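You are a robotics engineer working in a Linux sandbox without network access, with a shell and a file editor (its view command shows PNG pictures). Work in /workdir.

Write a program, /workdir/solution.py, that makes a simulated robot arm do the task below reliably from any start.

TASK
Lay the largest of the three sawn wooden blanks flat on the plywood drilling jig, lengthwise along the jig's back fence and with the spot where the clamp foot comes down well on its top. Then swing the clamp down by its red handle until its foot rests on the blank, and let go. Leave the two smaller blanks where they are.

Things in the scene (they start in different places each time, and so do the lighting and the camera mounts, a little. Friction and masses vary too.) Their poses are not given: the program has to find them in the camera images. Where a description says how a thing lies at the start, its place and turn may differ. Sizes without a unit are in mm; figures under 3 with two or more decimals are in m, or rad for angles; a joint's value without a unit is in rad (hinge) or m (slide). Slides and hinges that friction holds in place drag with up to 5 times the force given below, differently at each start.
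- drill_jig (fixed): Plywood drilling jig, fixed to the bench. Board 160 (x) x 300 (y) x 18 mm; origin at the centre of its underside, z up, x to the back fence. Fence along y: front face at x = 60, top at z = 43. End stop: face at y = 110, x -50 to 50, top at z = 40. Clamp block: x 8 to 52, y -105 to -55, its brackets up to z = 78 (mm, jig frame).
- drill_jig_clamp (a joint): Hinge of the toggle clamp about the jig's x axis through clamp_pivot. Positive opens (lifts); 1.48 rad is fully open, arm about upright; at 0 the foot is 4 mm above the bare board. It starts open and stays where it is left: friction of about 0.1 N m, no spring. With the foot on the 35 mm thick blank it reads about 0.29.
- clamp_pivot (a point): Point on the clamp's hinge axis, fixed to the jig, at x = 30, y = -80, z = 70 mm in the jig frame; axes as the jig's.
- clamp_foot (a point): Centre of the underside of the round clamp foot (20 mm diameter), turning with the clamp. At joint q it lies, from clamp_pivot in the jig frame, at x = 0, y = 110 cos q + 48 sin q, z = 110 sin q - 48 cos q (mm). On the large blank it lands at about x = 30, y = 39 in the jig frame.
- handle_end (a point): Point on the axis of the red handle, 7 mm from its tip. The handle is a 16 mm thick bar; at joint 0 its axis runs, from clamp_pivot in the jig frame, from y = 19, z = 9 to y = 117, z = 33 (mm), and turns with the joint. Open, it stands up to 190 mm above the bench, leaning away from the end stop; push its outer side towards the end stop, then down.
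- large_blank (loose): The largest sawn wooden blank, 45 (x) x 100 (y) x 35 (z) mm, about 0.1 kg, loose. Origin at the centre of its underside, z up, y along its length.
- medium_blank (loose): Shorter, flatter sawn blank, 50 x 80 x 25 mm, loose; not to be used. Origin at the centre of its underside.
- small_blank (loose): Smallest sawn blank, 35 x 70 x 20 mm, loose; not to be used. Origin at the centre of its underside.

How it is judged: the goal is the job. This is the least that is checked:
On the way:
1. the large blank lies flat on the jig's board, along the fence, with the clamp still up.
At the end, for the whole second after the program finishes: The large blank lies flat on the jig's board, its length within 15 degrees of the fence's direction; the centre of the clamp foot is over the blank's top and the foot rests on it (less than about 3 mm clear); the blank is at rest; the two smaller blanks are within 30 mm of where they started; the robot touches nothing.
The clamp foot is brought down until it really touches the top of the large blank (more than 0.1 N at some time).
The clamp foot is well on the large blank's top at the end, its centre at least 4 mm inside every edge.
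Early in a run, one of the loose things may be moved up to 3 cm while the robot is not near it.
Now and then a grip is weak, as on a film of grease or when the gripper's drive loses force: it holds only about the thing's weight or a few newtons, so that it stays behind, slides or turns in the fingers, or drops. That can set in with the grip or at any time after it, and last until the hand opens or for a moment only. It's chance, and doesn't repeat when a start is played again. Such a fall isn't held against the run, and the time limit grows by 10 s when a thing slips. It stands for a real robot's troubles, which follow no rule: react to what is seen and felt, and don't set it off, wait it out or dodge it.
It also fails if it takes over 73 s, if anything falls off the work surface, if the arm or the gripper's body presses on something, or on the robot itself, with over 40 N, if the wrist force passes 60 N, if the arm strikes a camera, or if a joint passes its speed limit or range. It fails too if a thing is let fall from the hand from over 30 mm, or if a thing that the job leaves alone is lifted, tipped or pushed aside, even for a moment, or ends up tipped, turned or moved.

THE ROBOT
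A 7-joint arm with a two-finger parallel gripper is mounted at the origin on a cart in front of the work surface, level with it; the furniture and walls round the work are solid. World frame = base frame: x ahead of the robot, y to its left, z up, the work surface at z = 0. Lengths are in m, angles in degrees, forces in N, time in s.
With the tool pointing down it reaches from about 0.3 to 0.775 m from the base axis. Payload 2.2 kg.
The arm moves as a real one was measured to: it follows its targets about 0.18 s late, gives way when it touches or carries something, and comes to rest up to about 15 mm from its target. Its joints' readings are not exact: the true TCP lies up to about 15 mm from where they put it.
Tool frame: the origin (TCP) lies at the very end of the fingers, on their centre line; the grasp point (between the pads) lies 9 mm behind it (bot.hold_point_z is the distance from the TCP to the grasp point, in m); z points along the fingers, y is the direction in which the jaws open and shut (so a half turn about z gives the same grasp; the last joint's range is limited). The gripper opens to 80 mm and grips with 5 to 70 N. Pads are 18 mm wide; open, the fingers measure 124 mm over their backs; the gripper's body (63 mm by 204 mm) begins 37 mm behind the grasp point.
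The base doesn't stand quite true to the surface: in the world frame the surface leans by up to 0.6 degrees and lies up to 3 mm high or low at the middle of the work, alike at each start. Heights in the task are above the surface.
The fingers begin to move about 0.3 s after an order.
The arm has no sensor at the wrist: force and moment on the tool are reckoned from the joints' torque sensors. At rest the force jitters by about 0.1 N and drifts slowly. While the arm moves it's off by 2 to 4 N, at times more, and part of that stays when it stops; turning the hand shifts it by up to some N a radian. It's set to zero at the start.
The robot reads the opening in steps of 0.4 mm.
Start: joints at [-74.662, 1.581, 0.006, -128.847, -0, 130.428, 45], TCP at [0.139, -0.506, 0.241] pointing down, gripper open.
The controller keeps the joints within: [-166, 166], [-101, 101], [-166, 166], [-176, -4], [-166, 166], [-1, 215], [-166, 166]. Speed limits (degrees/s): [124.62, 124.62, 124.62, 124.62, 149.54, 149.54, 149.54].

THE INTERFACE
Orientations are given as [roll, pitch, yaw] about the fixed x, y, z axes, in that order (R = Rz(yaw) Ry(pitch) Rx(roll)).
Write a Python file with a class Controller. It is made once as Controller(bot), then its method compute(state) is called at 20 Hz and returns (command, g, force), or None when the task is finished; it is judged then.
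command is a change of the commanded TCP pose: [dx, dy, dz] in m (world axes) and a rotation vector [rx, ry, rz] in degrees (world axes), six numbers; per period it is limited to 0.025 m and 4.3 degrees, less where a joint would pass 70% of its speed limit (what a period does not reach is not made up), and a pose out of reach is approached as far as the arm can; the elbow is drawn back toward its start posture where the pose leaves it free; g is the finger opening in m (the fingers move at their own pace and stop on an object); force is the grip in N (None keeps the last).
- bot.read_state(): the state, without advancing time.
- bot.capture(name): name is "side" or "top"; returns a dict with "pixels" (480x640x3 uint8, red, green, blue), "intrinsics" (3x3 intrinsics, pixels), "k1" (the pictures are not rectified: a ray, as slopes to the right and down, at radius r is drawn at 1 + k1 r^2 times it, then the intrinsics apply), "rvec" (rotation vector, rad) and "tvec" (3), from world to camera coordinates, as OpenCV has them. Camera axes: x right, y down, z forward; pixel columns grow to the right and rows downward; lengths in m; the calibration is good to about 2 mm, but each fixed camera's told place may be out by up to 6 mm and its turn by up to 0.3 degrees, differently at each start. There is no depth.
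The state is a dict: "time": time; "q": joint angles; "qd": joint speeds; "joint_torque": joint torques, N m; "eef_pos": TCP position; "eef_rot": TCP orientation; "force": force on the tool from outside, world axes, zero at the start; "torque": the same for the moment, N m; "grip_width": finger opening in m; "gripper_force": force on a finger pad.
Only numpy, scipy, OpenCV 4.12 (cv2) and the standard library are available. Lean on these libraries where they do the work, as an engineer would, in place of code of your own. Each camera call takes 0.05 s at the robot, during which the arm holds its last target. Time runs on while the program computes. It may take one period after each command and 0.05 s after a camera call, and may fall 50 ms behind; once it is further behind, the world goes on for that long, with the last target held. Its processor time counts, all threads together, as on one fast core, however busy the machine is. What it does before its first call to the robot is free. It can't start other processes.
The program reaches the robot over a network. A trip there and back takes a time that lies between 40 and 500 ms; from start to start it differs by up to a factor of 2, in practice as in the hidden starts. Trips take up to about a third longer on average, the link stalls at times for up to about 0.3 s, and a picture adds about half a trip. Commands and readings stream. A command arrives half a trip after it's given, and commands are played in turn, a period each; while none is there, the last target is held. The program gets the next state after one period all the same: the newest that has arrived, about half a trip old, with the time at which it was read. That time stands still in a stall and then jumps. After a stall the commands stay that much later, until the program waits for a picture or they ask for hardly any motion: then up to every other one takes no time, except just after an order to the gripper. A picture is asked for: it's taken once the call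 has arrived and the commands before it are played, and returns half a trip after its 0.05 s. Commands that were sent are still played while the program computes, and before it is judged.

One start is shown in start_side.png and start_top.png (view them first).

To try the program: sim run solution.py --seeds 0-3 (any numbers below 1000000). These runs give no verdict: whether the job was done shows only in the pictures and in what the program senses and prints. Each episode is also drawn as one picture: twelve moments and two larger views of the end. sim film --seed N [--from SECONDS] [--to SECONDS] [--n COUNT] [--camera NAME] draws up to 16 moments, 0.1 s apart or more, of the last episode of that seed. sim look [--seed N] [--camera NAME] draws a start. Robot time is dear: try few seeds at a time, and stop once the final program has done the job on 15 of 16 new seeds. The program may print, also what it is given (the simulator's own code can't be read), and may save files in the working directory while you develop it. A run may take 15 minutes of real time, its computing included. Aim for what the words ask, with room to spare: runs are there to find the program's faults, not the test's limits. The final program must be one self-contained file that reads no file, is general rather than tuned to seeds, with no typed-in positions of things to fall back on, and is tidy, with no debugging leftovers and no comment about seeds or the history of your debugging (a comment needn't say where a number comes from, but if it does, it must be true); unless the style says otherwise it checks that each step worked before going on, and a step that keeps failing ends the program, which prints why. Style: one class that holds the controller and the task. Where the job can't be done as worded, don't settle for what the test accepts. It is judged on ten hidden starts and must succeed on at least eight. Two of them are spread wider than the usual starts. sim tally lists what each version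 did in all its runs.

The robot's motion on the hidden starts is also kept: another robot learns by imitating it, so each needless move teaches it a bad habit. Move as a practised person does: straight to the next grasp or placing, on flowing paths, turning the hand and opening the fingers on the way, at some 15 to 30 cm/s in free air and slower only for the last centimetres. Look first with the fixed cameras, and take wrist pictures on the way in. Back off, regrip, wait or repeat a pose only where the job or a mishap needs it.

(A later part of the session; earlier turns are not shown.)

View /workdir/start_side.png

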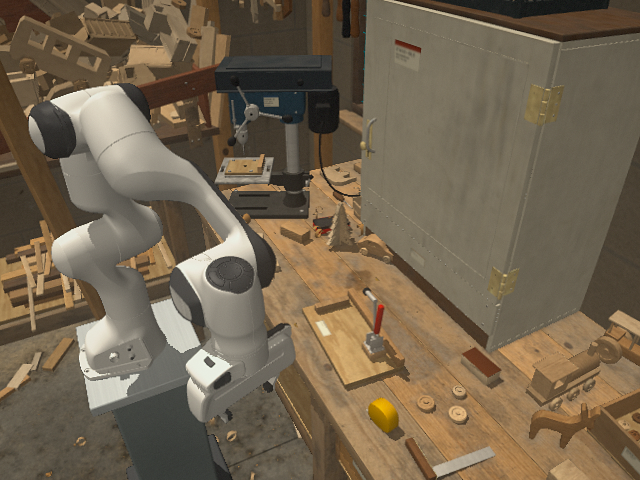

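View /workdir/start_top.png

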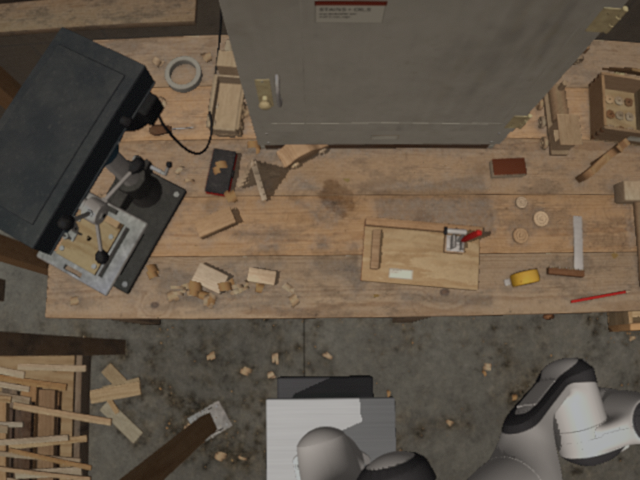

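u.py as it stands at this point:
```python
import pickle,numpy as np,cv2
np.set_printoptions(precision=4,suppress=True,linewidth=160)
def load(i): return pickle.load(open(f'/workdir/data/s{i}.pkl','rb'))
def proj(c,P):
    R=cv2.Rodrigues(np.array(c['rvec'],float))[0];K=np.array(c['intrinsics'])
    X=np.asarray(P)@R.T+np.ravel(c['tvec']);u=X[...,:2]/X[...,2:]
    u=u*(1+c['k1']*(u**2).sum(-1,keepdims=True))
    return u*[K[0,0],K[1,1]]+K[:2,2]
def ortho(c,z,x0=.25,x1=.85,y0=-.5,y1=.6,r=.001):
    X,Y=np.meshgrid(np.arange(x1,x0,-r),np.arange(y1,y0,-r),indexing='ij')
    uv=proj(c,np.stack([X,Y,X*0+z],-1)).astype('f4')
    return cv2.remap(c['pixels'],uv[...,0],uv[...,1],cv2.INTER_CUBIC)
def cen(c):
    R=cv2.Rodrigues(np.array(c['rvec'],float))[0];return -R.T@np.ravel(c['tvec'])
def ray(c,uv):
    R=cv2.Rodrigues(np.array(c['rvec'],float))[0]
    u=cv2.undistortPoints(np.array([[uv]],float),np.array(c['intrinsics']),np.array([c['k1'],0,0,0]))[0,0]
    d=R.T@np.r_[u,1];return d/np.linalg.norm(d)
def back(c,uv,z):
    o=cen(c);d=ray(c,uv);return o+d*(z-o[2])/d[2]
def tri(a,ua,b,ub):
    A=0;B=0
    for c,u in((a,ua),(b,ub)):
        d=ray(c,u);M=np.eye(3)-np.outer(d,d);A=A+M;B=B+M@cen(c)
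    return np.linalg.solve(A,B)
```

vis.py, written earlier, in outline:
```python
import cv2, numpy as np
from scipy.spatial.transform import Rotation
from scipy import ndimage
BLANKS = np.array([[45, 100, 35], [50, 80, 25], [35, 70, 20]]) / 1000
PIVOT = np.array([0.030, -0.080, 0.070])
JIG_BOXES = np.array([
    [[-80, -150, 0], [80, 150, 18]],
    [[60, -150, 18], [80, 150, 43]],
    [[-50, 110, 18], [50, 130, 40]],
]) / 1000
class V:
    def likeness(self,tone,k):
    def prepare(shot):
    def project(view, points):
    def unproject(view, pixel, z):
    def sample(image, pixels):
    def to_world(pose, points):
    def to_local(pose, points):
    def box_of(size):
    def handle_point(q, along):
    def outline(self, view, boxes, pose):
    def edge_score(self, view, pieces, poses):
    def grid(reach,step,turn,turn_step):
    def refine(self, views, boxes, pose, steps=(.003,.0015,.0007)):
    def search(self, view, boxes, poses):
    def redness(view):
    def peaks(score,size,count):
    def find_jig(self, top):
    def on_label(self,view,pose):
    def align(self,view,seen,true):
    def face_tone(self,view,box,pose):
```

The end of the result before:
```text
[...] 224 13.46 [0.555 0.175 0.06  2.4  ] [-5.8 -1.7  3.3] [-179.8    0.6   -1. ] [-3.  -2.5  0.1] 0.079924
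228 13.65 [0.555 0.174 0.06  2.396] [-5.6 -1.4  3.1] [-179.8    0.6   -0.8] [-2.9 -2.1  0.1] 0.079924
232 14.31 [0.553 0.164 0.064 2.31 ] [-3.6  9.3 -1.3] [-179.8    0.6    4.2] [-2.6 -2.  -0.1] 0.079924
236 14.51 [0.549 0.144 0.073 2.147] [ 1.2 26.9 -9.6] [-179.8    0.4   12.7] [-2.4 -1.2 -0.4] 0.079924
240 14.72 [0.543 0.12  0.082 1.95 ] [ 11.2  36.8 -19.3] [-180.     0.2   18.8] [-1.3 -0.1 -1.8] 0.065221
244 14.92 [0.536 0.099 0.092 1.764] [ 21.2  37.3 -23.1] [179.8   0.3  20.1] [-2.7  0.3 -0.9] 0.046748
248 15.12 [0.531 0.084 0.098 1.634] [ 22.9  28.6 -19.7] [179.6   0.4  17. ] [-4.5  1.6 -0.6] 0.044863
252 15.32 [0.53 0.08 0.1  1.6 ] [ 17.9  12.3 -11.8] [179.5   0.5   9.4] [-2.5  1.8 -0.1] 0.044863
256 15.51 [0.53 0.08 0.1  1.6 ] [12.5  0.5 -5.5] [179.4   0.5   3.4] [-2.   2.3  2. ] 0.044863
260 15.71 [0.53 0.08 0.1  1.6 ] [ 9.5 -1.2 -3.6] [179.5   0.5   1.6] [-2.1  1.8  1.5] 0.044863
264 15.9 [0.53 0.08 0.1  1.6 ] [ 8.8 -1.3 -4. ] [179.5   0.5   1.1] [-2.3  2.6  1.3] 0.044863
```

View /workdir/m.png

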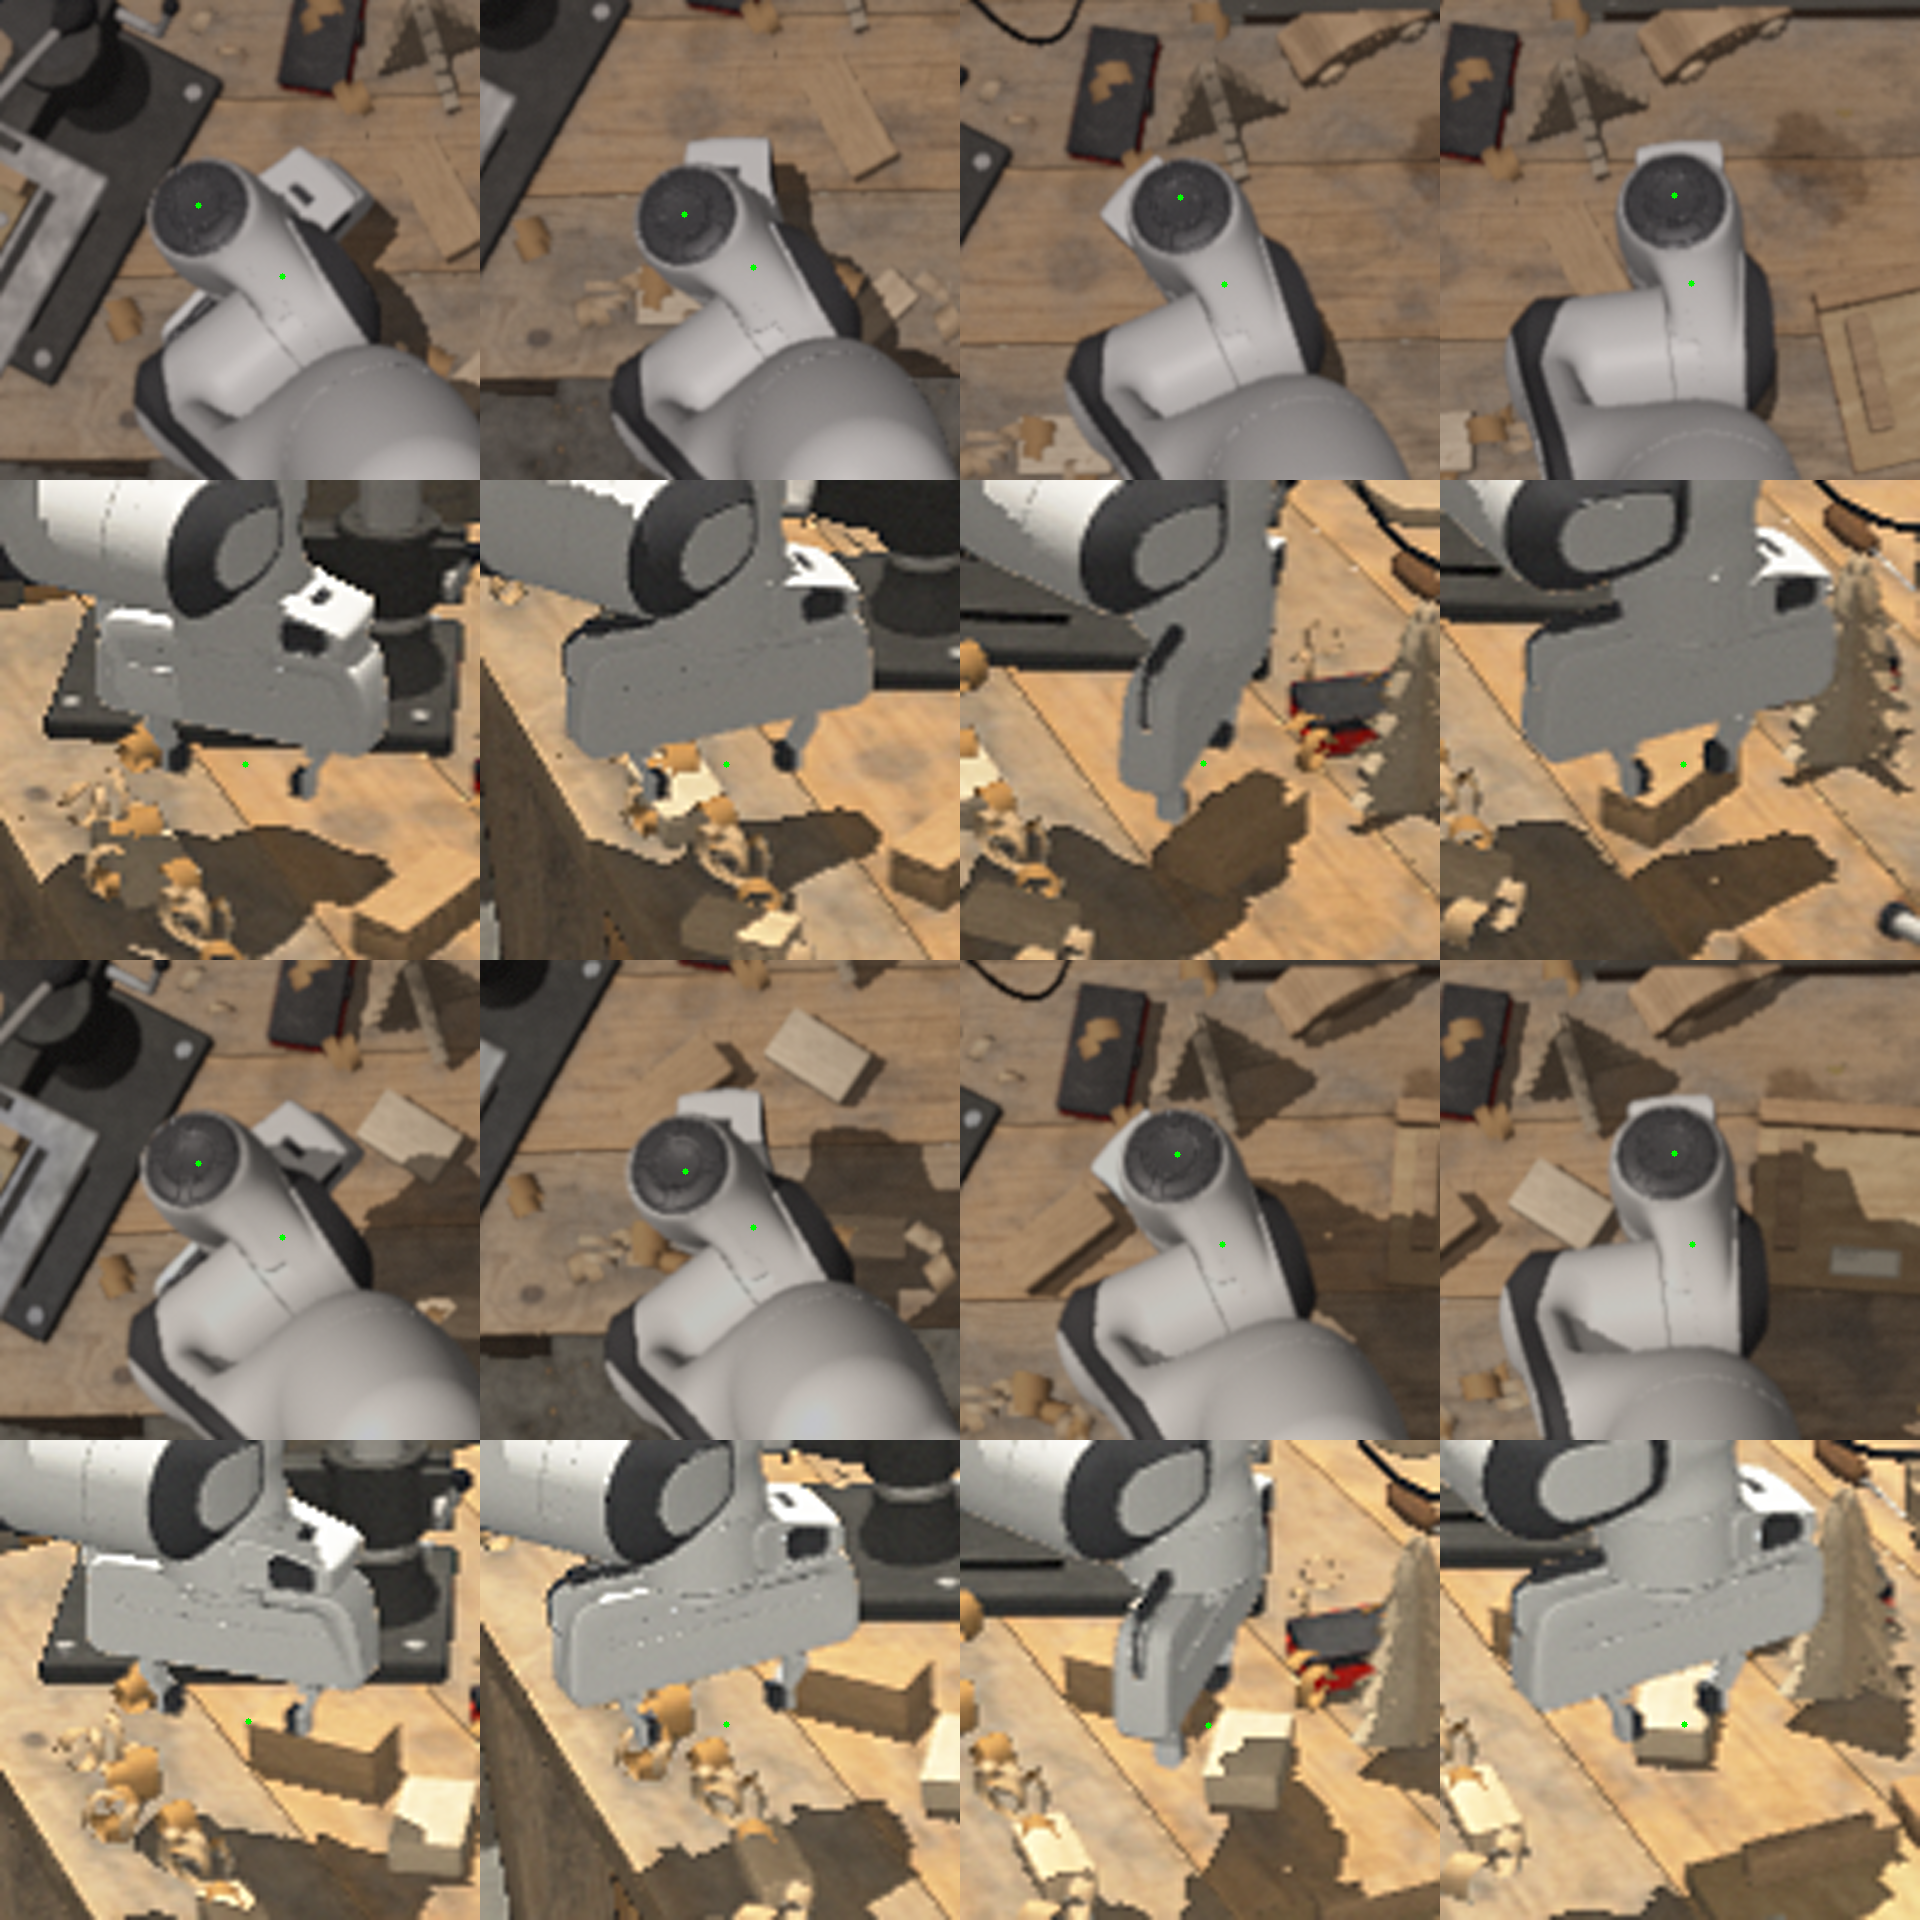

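```bash
cd /workdir; python3 -c "
from u import *;import glob
rows=[]
for f in sorted(glob.glob('data/probe*')):
    log,sh=pickle.load(open(f,'rb'))
    r=[]
    for k in(0,1,2,3,4,6):
        c=sh[k]['side'];u=proj(c,[.52,.18,.02]).astype(int)-[55,45]
        im=c['pixels'][u[1]:u[1]+90,u[0]:u[0]+110,::-1].astype(float);im=np.clip((np.log(im+1)-3.3)*115,0,255).astype('u1')
        r.append(cv2.resize(im,None,fx=6,fy=6,interpolation=cv2.INTER_CUBIC))
    rows+=[np.hstack(r[:3]),np.hstack(r[3:])]
cv2.imwrite('m.png',np.vstack(rows))
d=load(3)
cv2.imwrite('m2.png',np.hstack([cv2.resize(d['top']['pixels'][20:300,0:300,::-1],None,fx=4,fy=4,interpolation=cv2.INTER_CUBIC),cv2.resize(d['side']['pixels'][20:300,190:390,::-1],None,fx=4,fy=4,interpolation=cv2.INTER_CUBIC)]))
"
```

View /workdir/m.png

View /workdir/m2.png

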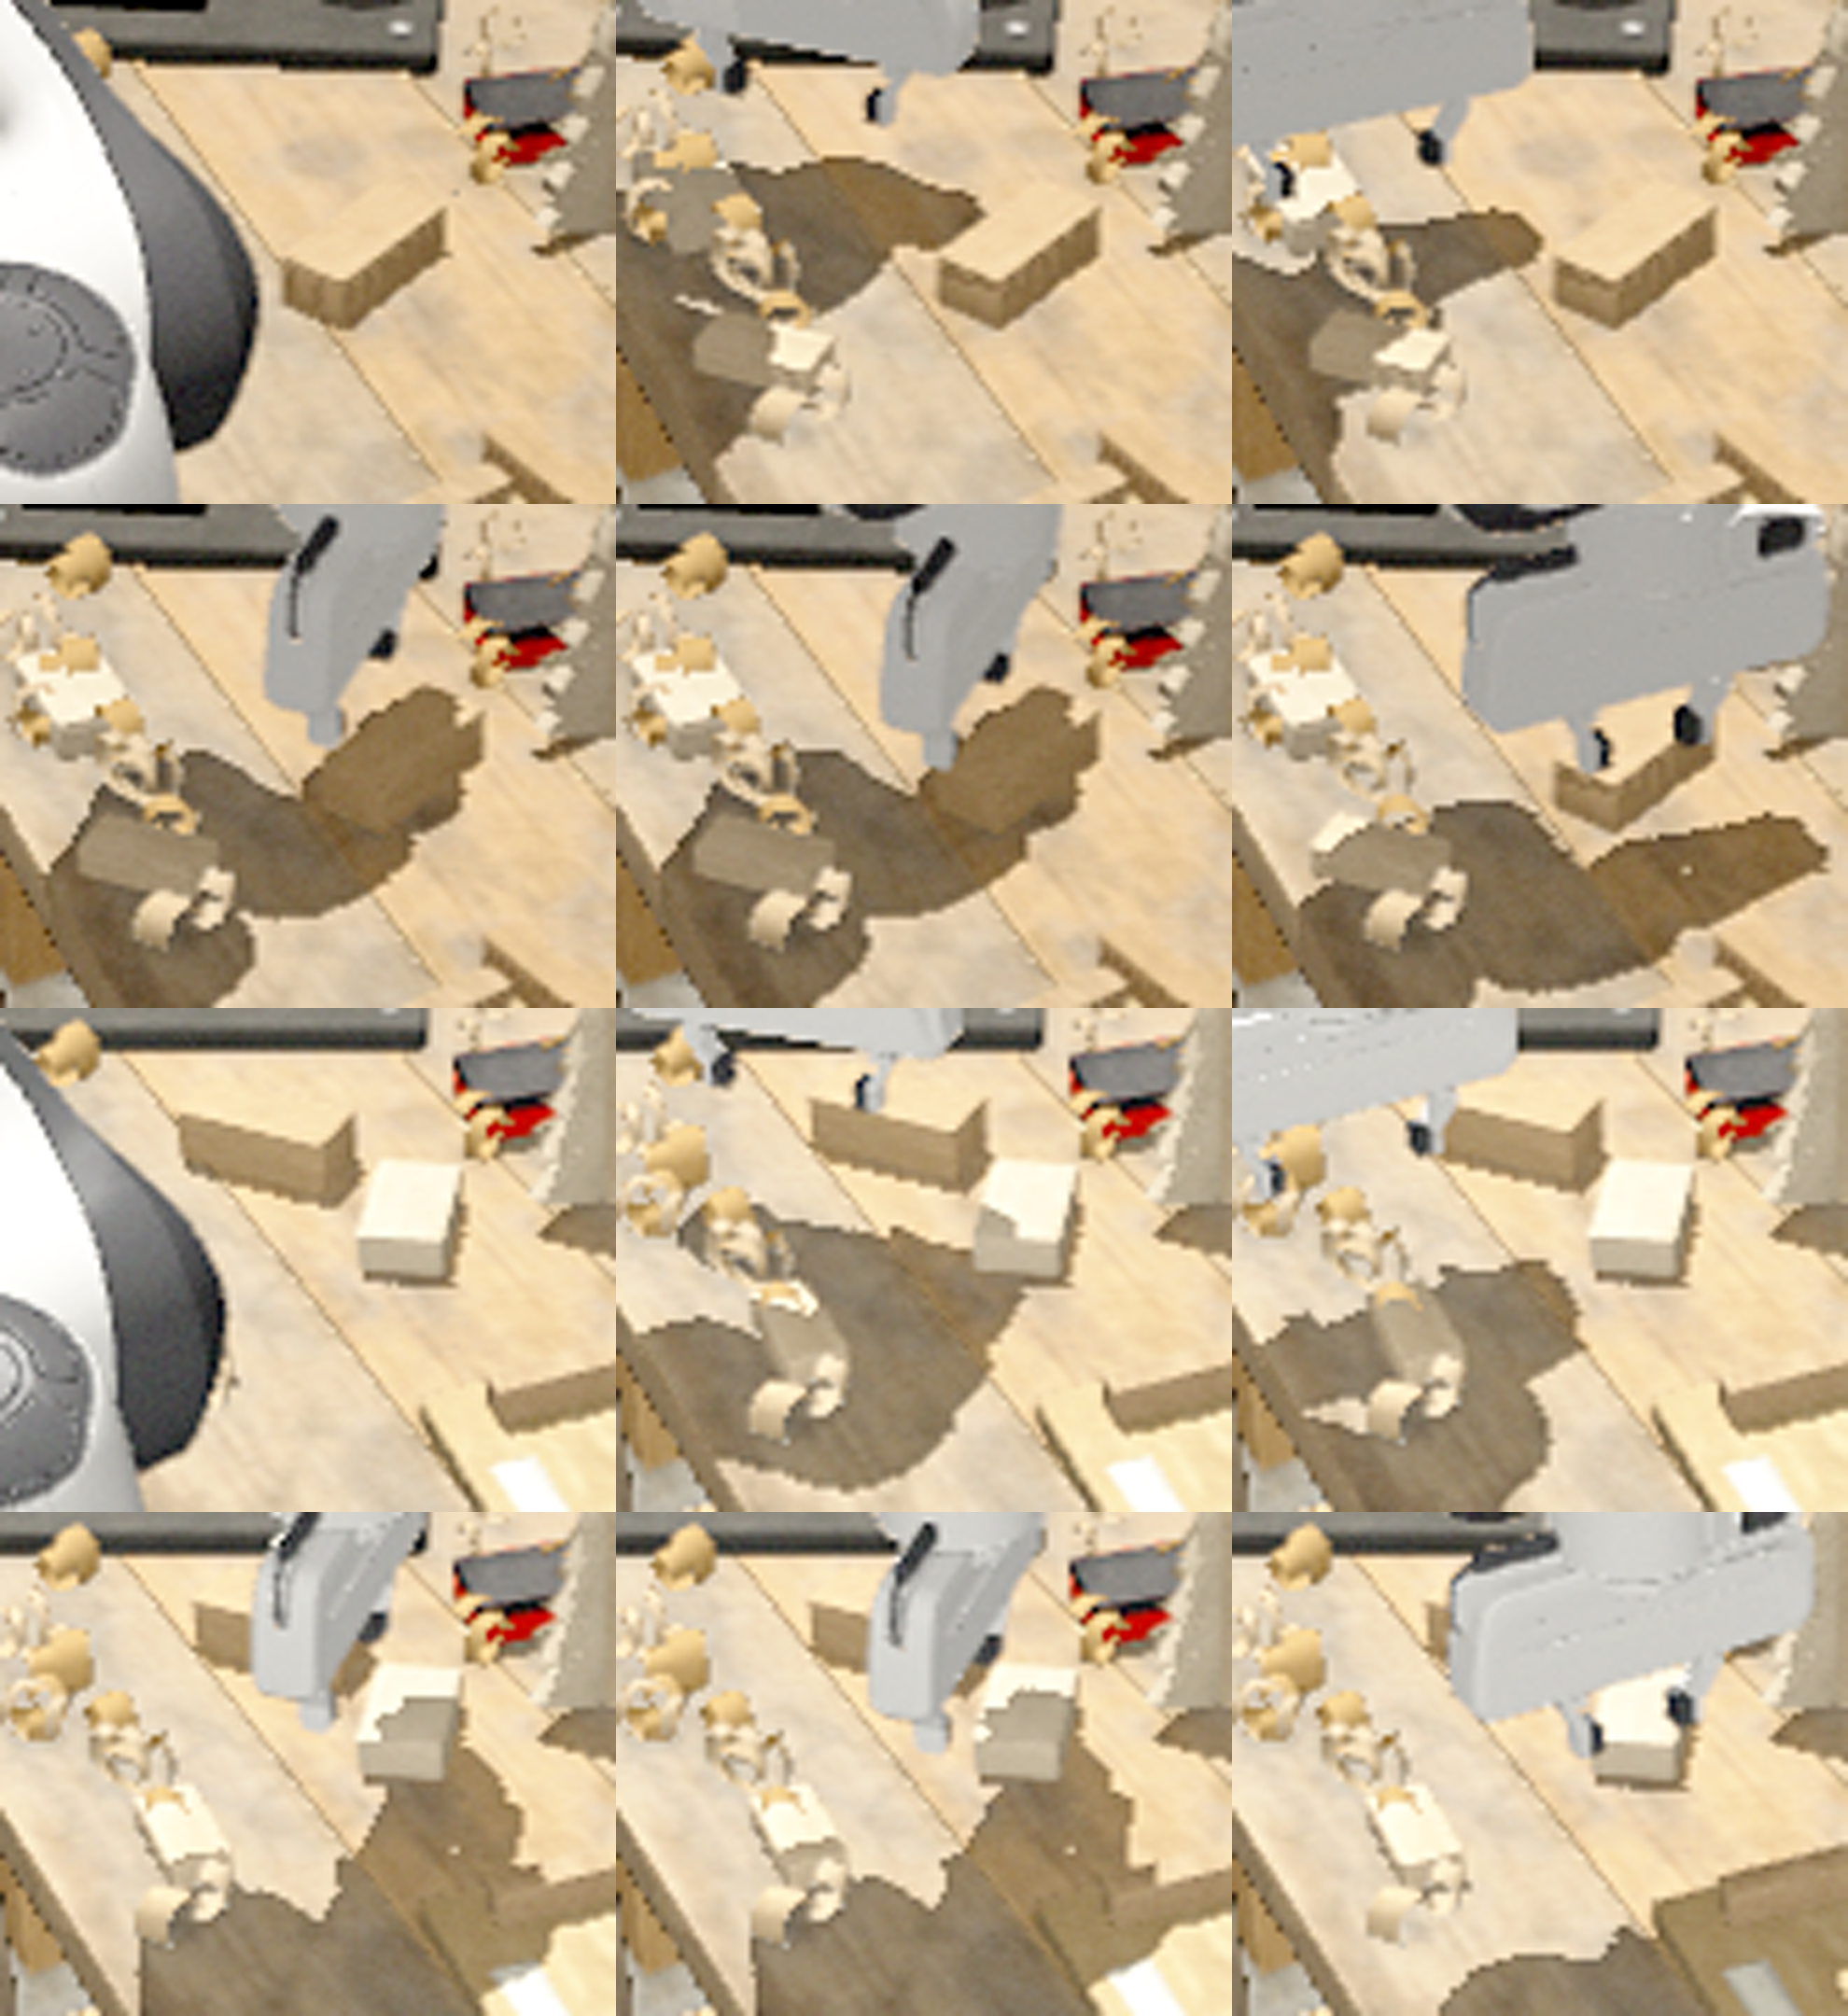

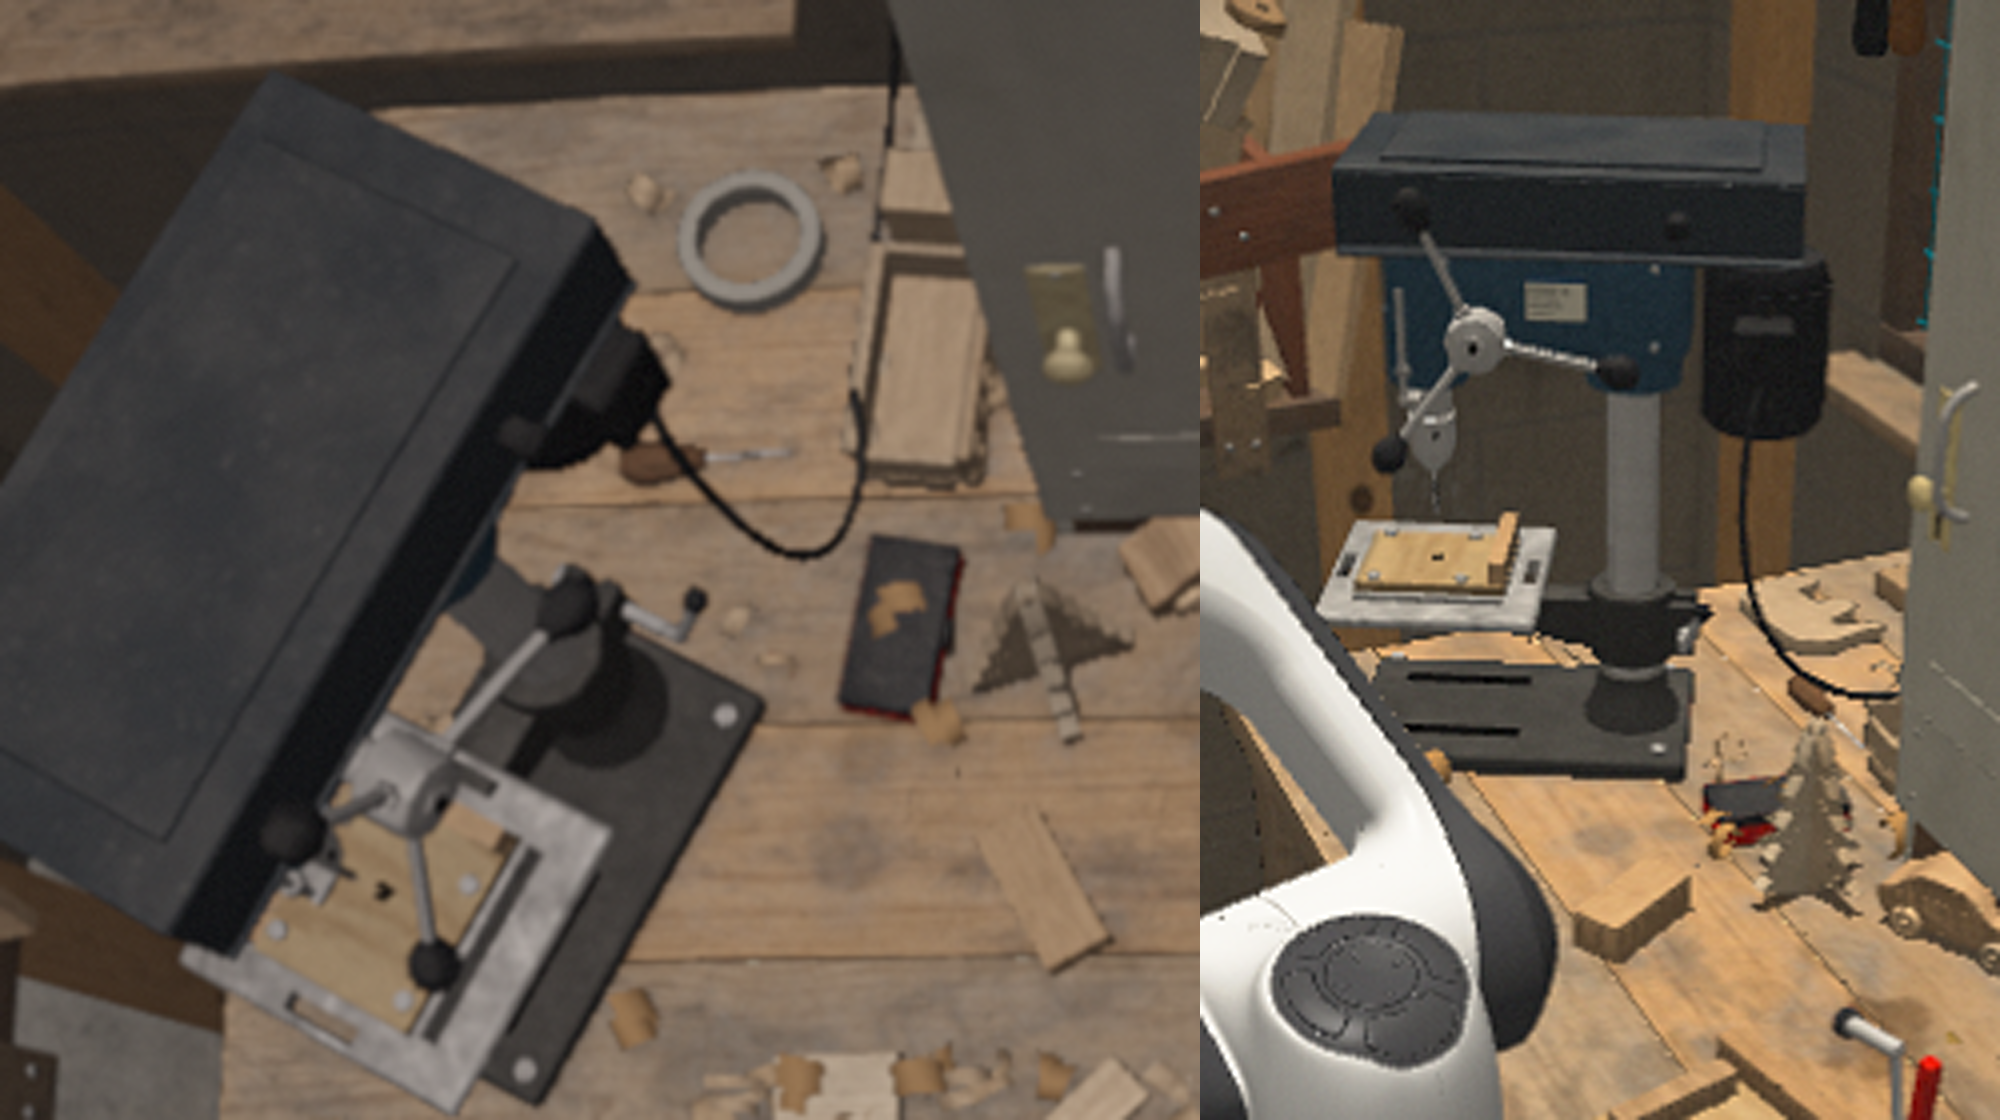

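```bash
cd /workdir; cat > t3.py <<'E'
from u import *; from vis import *; import glob
d=load(3)
for n,a,b in(('tab1',(455,1110),(1318,612)),('tab2',(607,830),(1535,618)),('knob low',(433,966),(1389,454)),('knob r',(567,603),(1618,372)),('knob top',(293,832),(1411,206)),('hub',(435,803),(1472,348)),('tree',(1030,590),(1815,722)),('tree foot',(1072,738),(1755,908)),('tree foot2',(1132,645),(1862,912)),('head',(170,935),(1336,168)),('base',(540,1103),(1345,765)),('cab knob',(1067,360),(1920,490))):
    print(n,tri(d['top'],np.array(a)/4+[0,20],d['side'],(np.array(b)-[1200,0])/4+[190,20]))
v=V();ims=[]
for f in sorted(glob.glob('data/probe*')):
    log,sh=pickle.load(open(f,'rb'));d=sh[0]
    top,side=v.prepare(d['top']),v.prepare(d['side'])
    p,sc=v.find_jig(top);p2,sc2=v.search(side,JIG_BOXES,p+v.grid(.036,.004,0,1))
    p[3]=p2[3]=(p[3]+p2[3])/2;p=v.on_label(top,p);p2=v.on_label(side,p2);print(p2-p);r=[]
    for d in sh[1:]:
        top,side=v.prepare(d['top']),v.prepare(d['side']);v.align(side,p2[:3],p[:3])
        st=d['st'];R=Rotation.from_euler('xyz',st['eef_rot'],degrees=True);c=st['eef_pos']+R.apply([0,0,-.285])
        a=np.arctan2(c[1],c[0])+np.linspace(-np.pi,np.pi,36,endpoint=False);ring=np.c_[np.cos(a),np.sin(a),0*a];G=v.grid(.024,.001,0,1)[:,:3];o=[]
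        for rad in np.arange(.028,.04,.001):
            S=lambda r:v.sample(top['tone'],v.project(top,c+G[:,None]+ring*r))[...,0]
            s=np.clip(S(rad+.0015)-S(rad-.0015),-.4,.4).mean(1);o.append(np.r_[s.max(),rad,G[s.argmax()]])
        o=max(o,key=lambda a:a[0]);print(st['eef_pos'],o)
        t=st['eef_pos']+o[2:];u=v.project(side,t+[0,0,.04]).astype(int)-36
        im=cv2.resize(side['rgb'][u[1]:u[1]+72,u[0]:u[0]+72,::-1],None,fx=9,fy=9,interpolation=cv2.INTER_CUBIC);w=st['grip_width']/2
        for b in([[-.009,w,-.018],[.009,w+.012,0]],[[-.009,-w-.012,-.018],[.009,-w,0]],[[-.02,-.102,-.11],[.02,.102,-.046]]):
            b=np.array(b);C=np.array([[b[i,0],b[j,1],b[k,2]] for i,j,k in np.ndindex(2,2,2)]);px=((v.project(side,t+R.apply(C))-u+.5)*9).astype(int)
            for i in range(8):
                for m in(1,2,4): cv2.line(im,px[i],px[i^m],(0,255,0))
        r.append(im)
    ims.append(np.hstack([r[0],r[1],r[2]]))
cv2.imwrite('m.png',np.vstack(ims))
E
python3 t3.py
```

View /workdir/m.png

```text
tab1 [0.3986 0.5084 0.1562]
tab2 [0.5655 0.4233 0.1572]
knob low [0.4586 0.4683 0.3063]
knob r [0.6275 0.3814 0.383 ]
knob top [0.4845 0.4577 0.5089]
hub [0.5233 0.437  0.3977]
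tree [0.7076 0.1721 0.1549]
tree foot [ 0.6565  0.1605 -0.0029]
tree foot2 [ 0.7264  0.1181 -0.0007]
head [0.4369 0.4992 0.5322]
base [ 0.4156  0.5106 -0.0015]
cab knob [0.762  0.1321 0.36  ]
[0.0018 0.0012 0.     0.    ]
[0.4961 0.2963 0.0753] [ 0.2866  0.032  -0.001  -0.004   0.    ]
[0.4358 0.2436 0.0704] [ 0.361  0.032 -0.001 -0.003  0.   ]
[0.5458 0.1689 0.0765] [ 0.3602  0.032  -0.001  -0.002   0.    ]
[0.5439 0.1681 0.0628] [ 0.3584  0.032  -0.001  -0.002   0.    ]
[0.5494 0.1732 0.0632] [ 0.3664  0.032  -0.001  -0.002   0.    ]
[0.5387 0.079  0.0959] [ 0.3792  0.032   0.     -0.002   0.    ]
[-0.0002  0.012   0.      0.    ]
[0.4961 0.2963 0.0753] [0.2571 0.032  0.004  0.002  0.    ]
[0.4358 0.2436 0.0703] [0.3508 0.032  0.004  0.002  0.    ]
[0.5458 0.169  0.0765] [0.332 0.032 0.004 0.003 0.   ]
[0.5439 0.1681 0.0628] [0.3382 0.032  0.004  0.003  0.    ]
[0.5494 0.1732 0.0632] [0.3246 0.032  0.004  0.003  0.    ]
[0.5387 0.0791 0.0959] [0.3572 0.032  0.004  0.002  0.    ]
```

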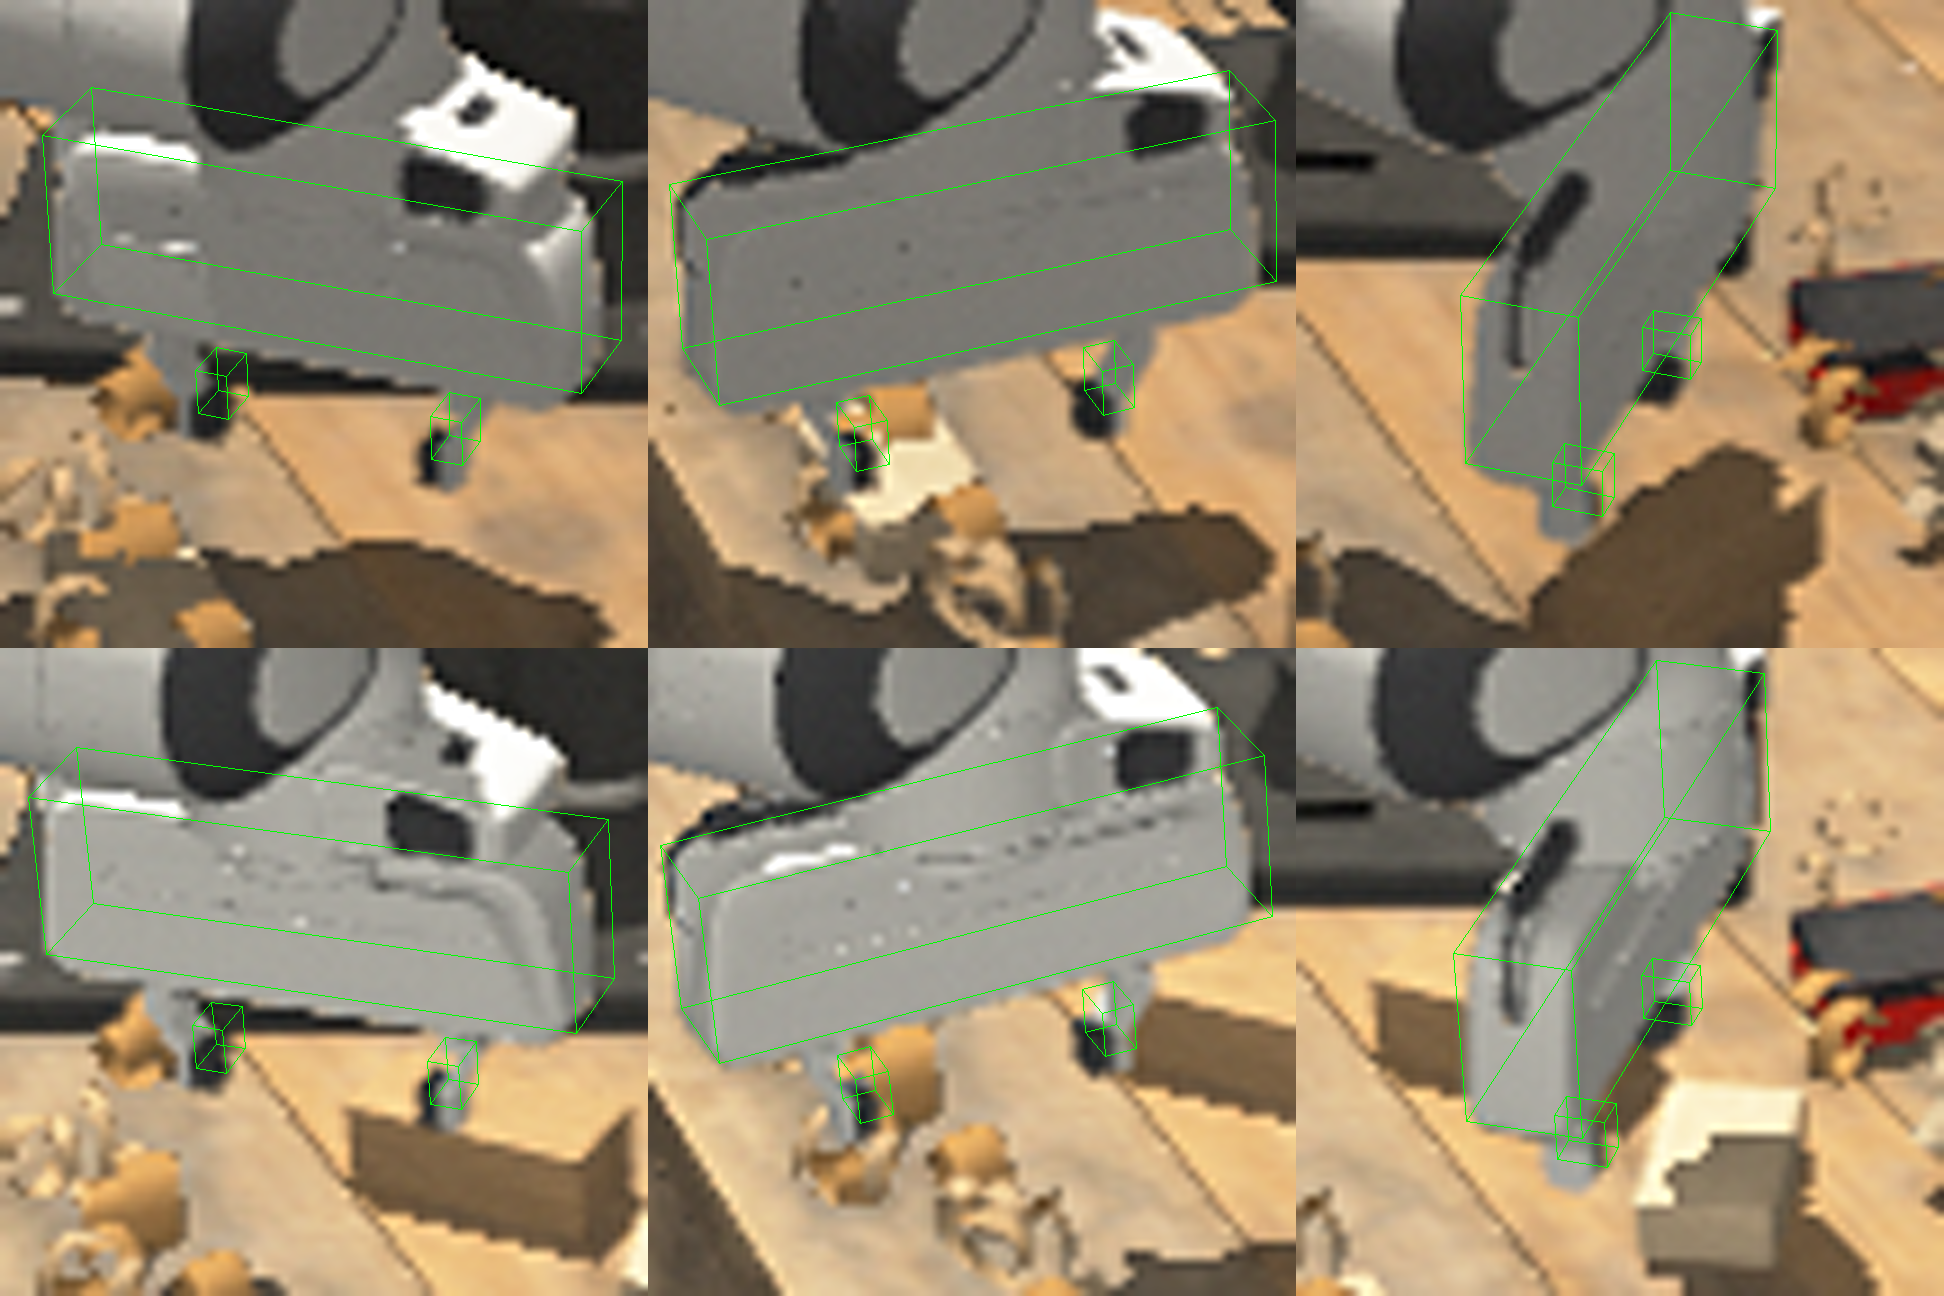

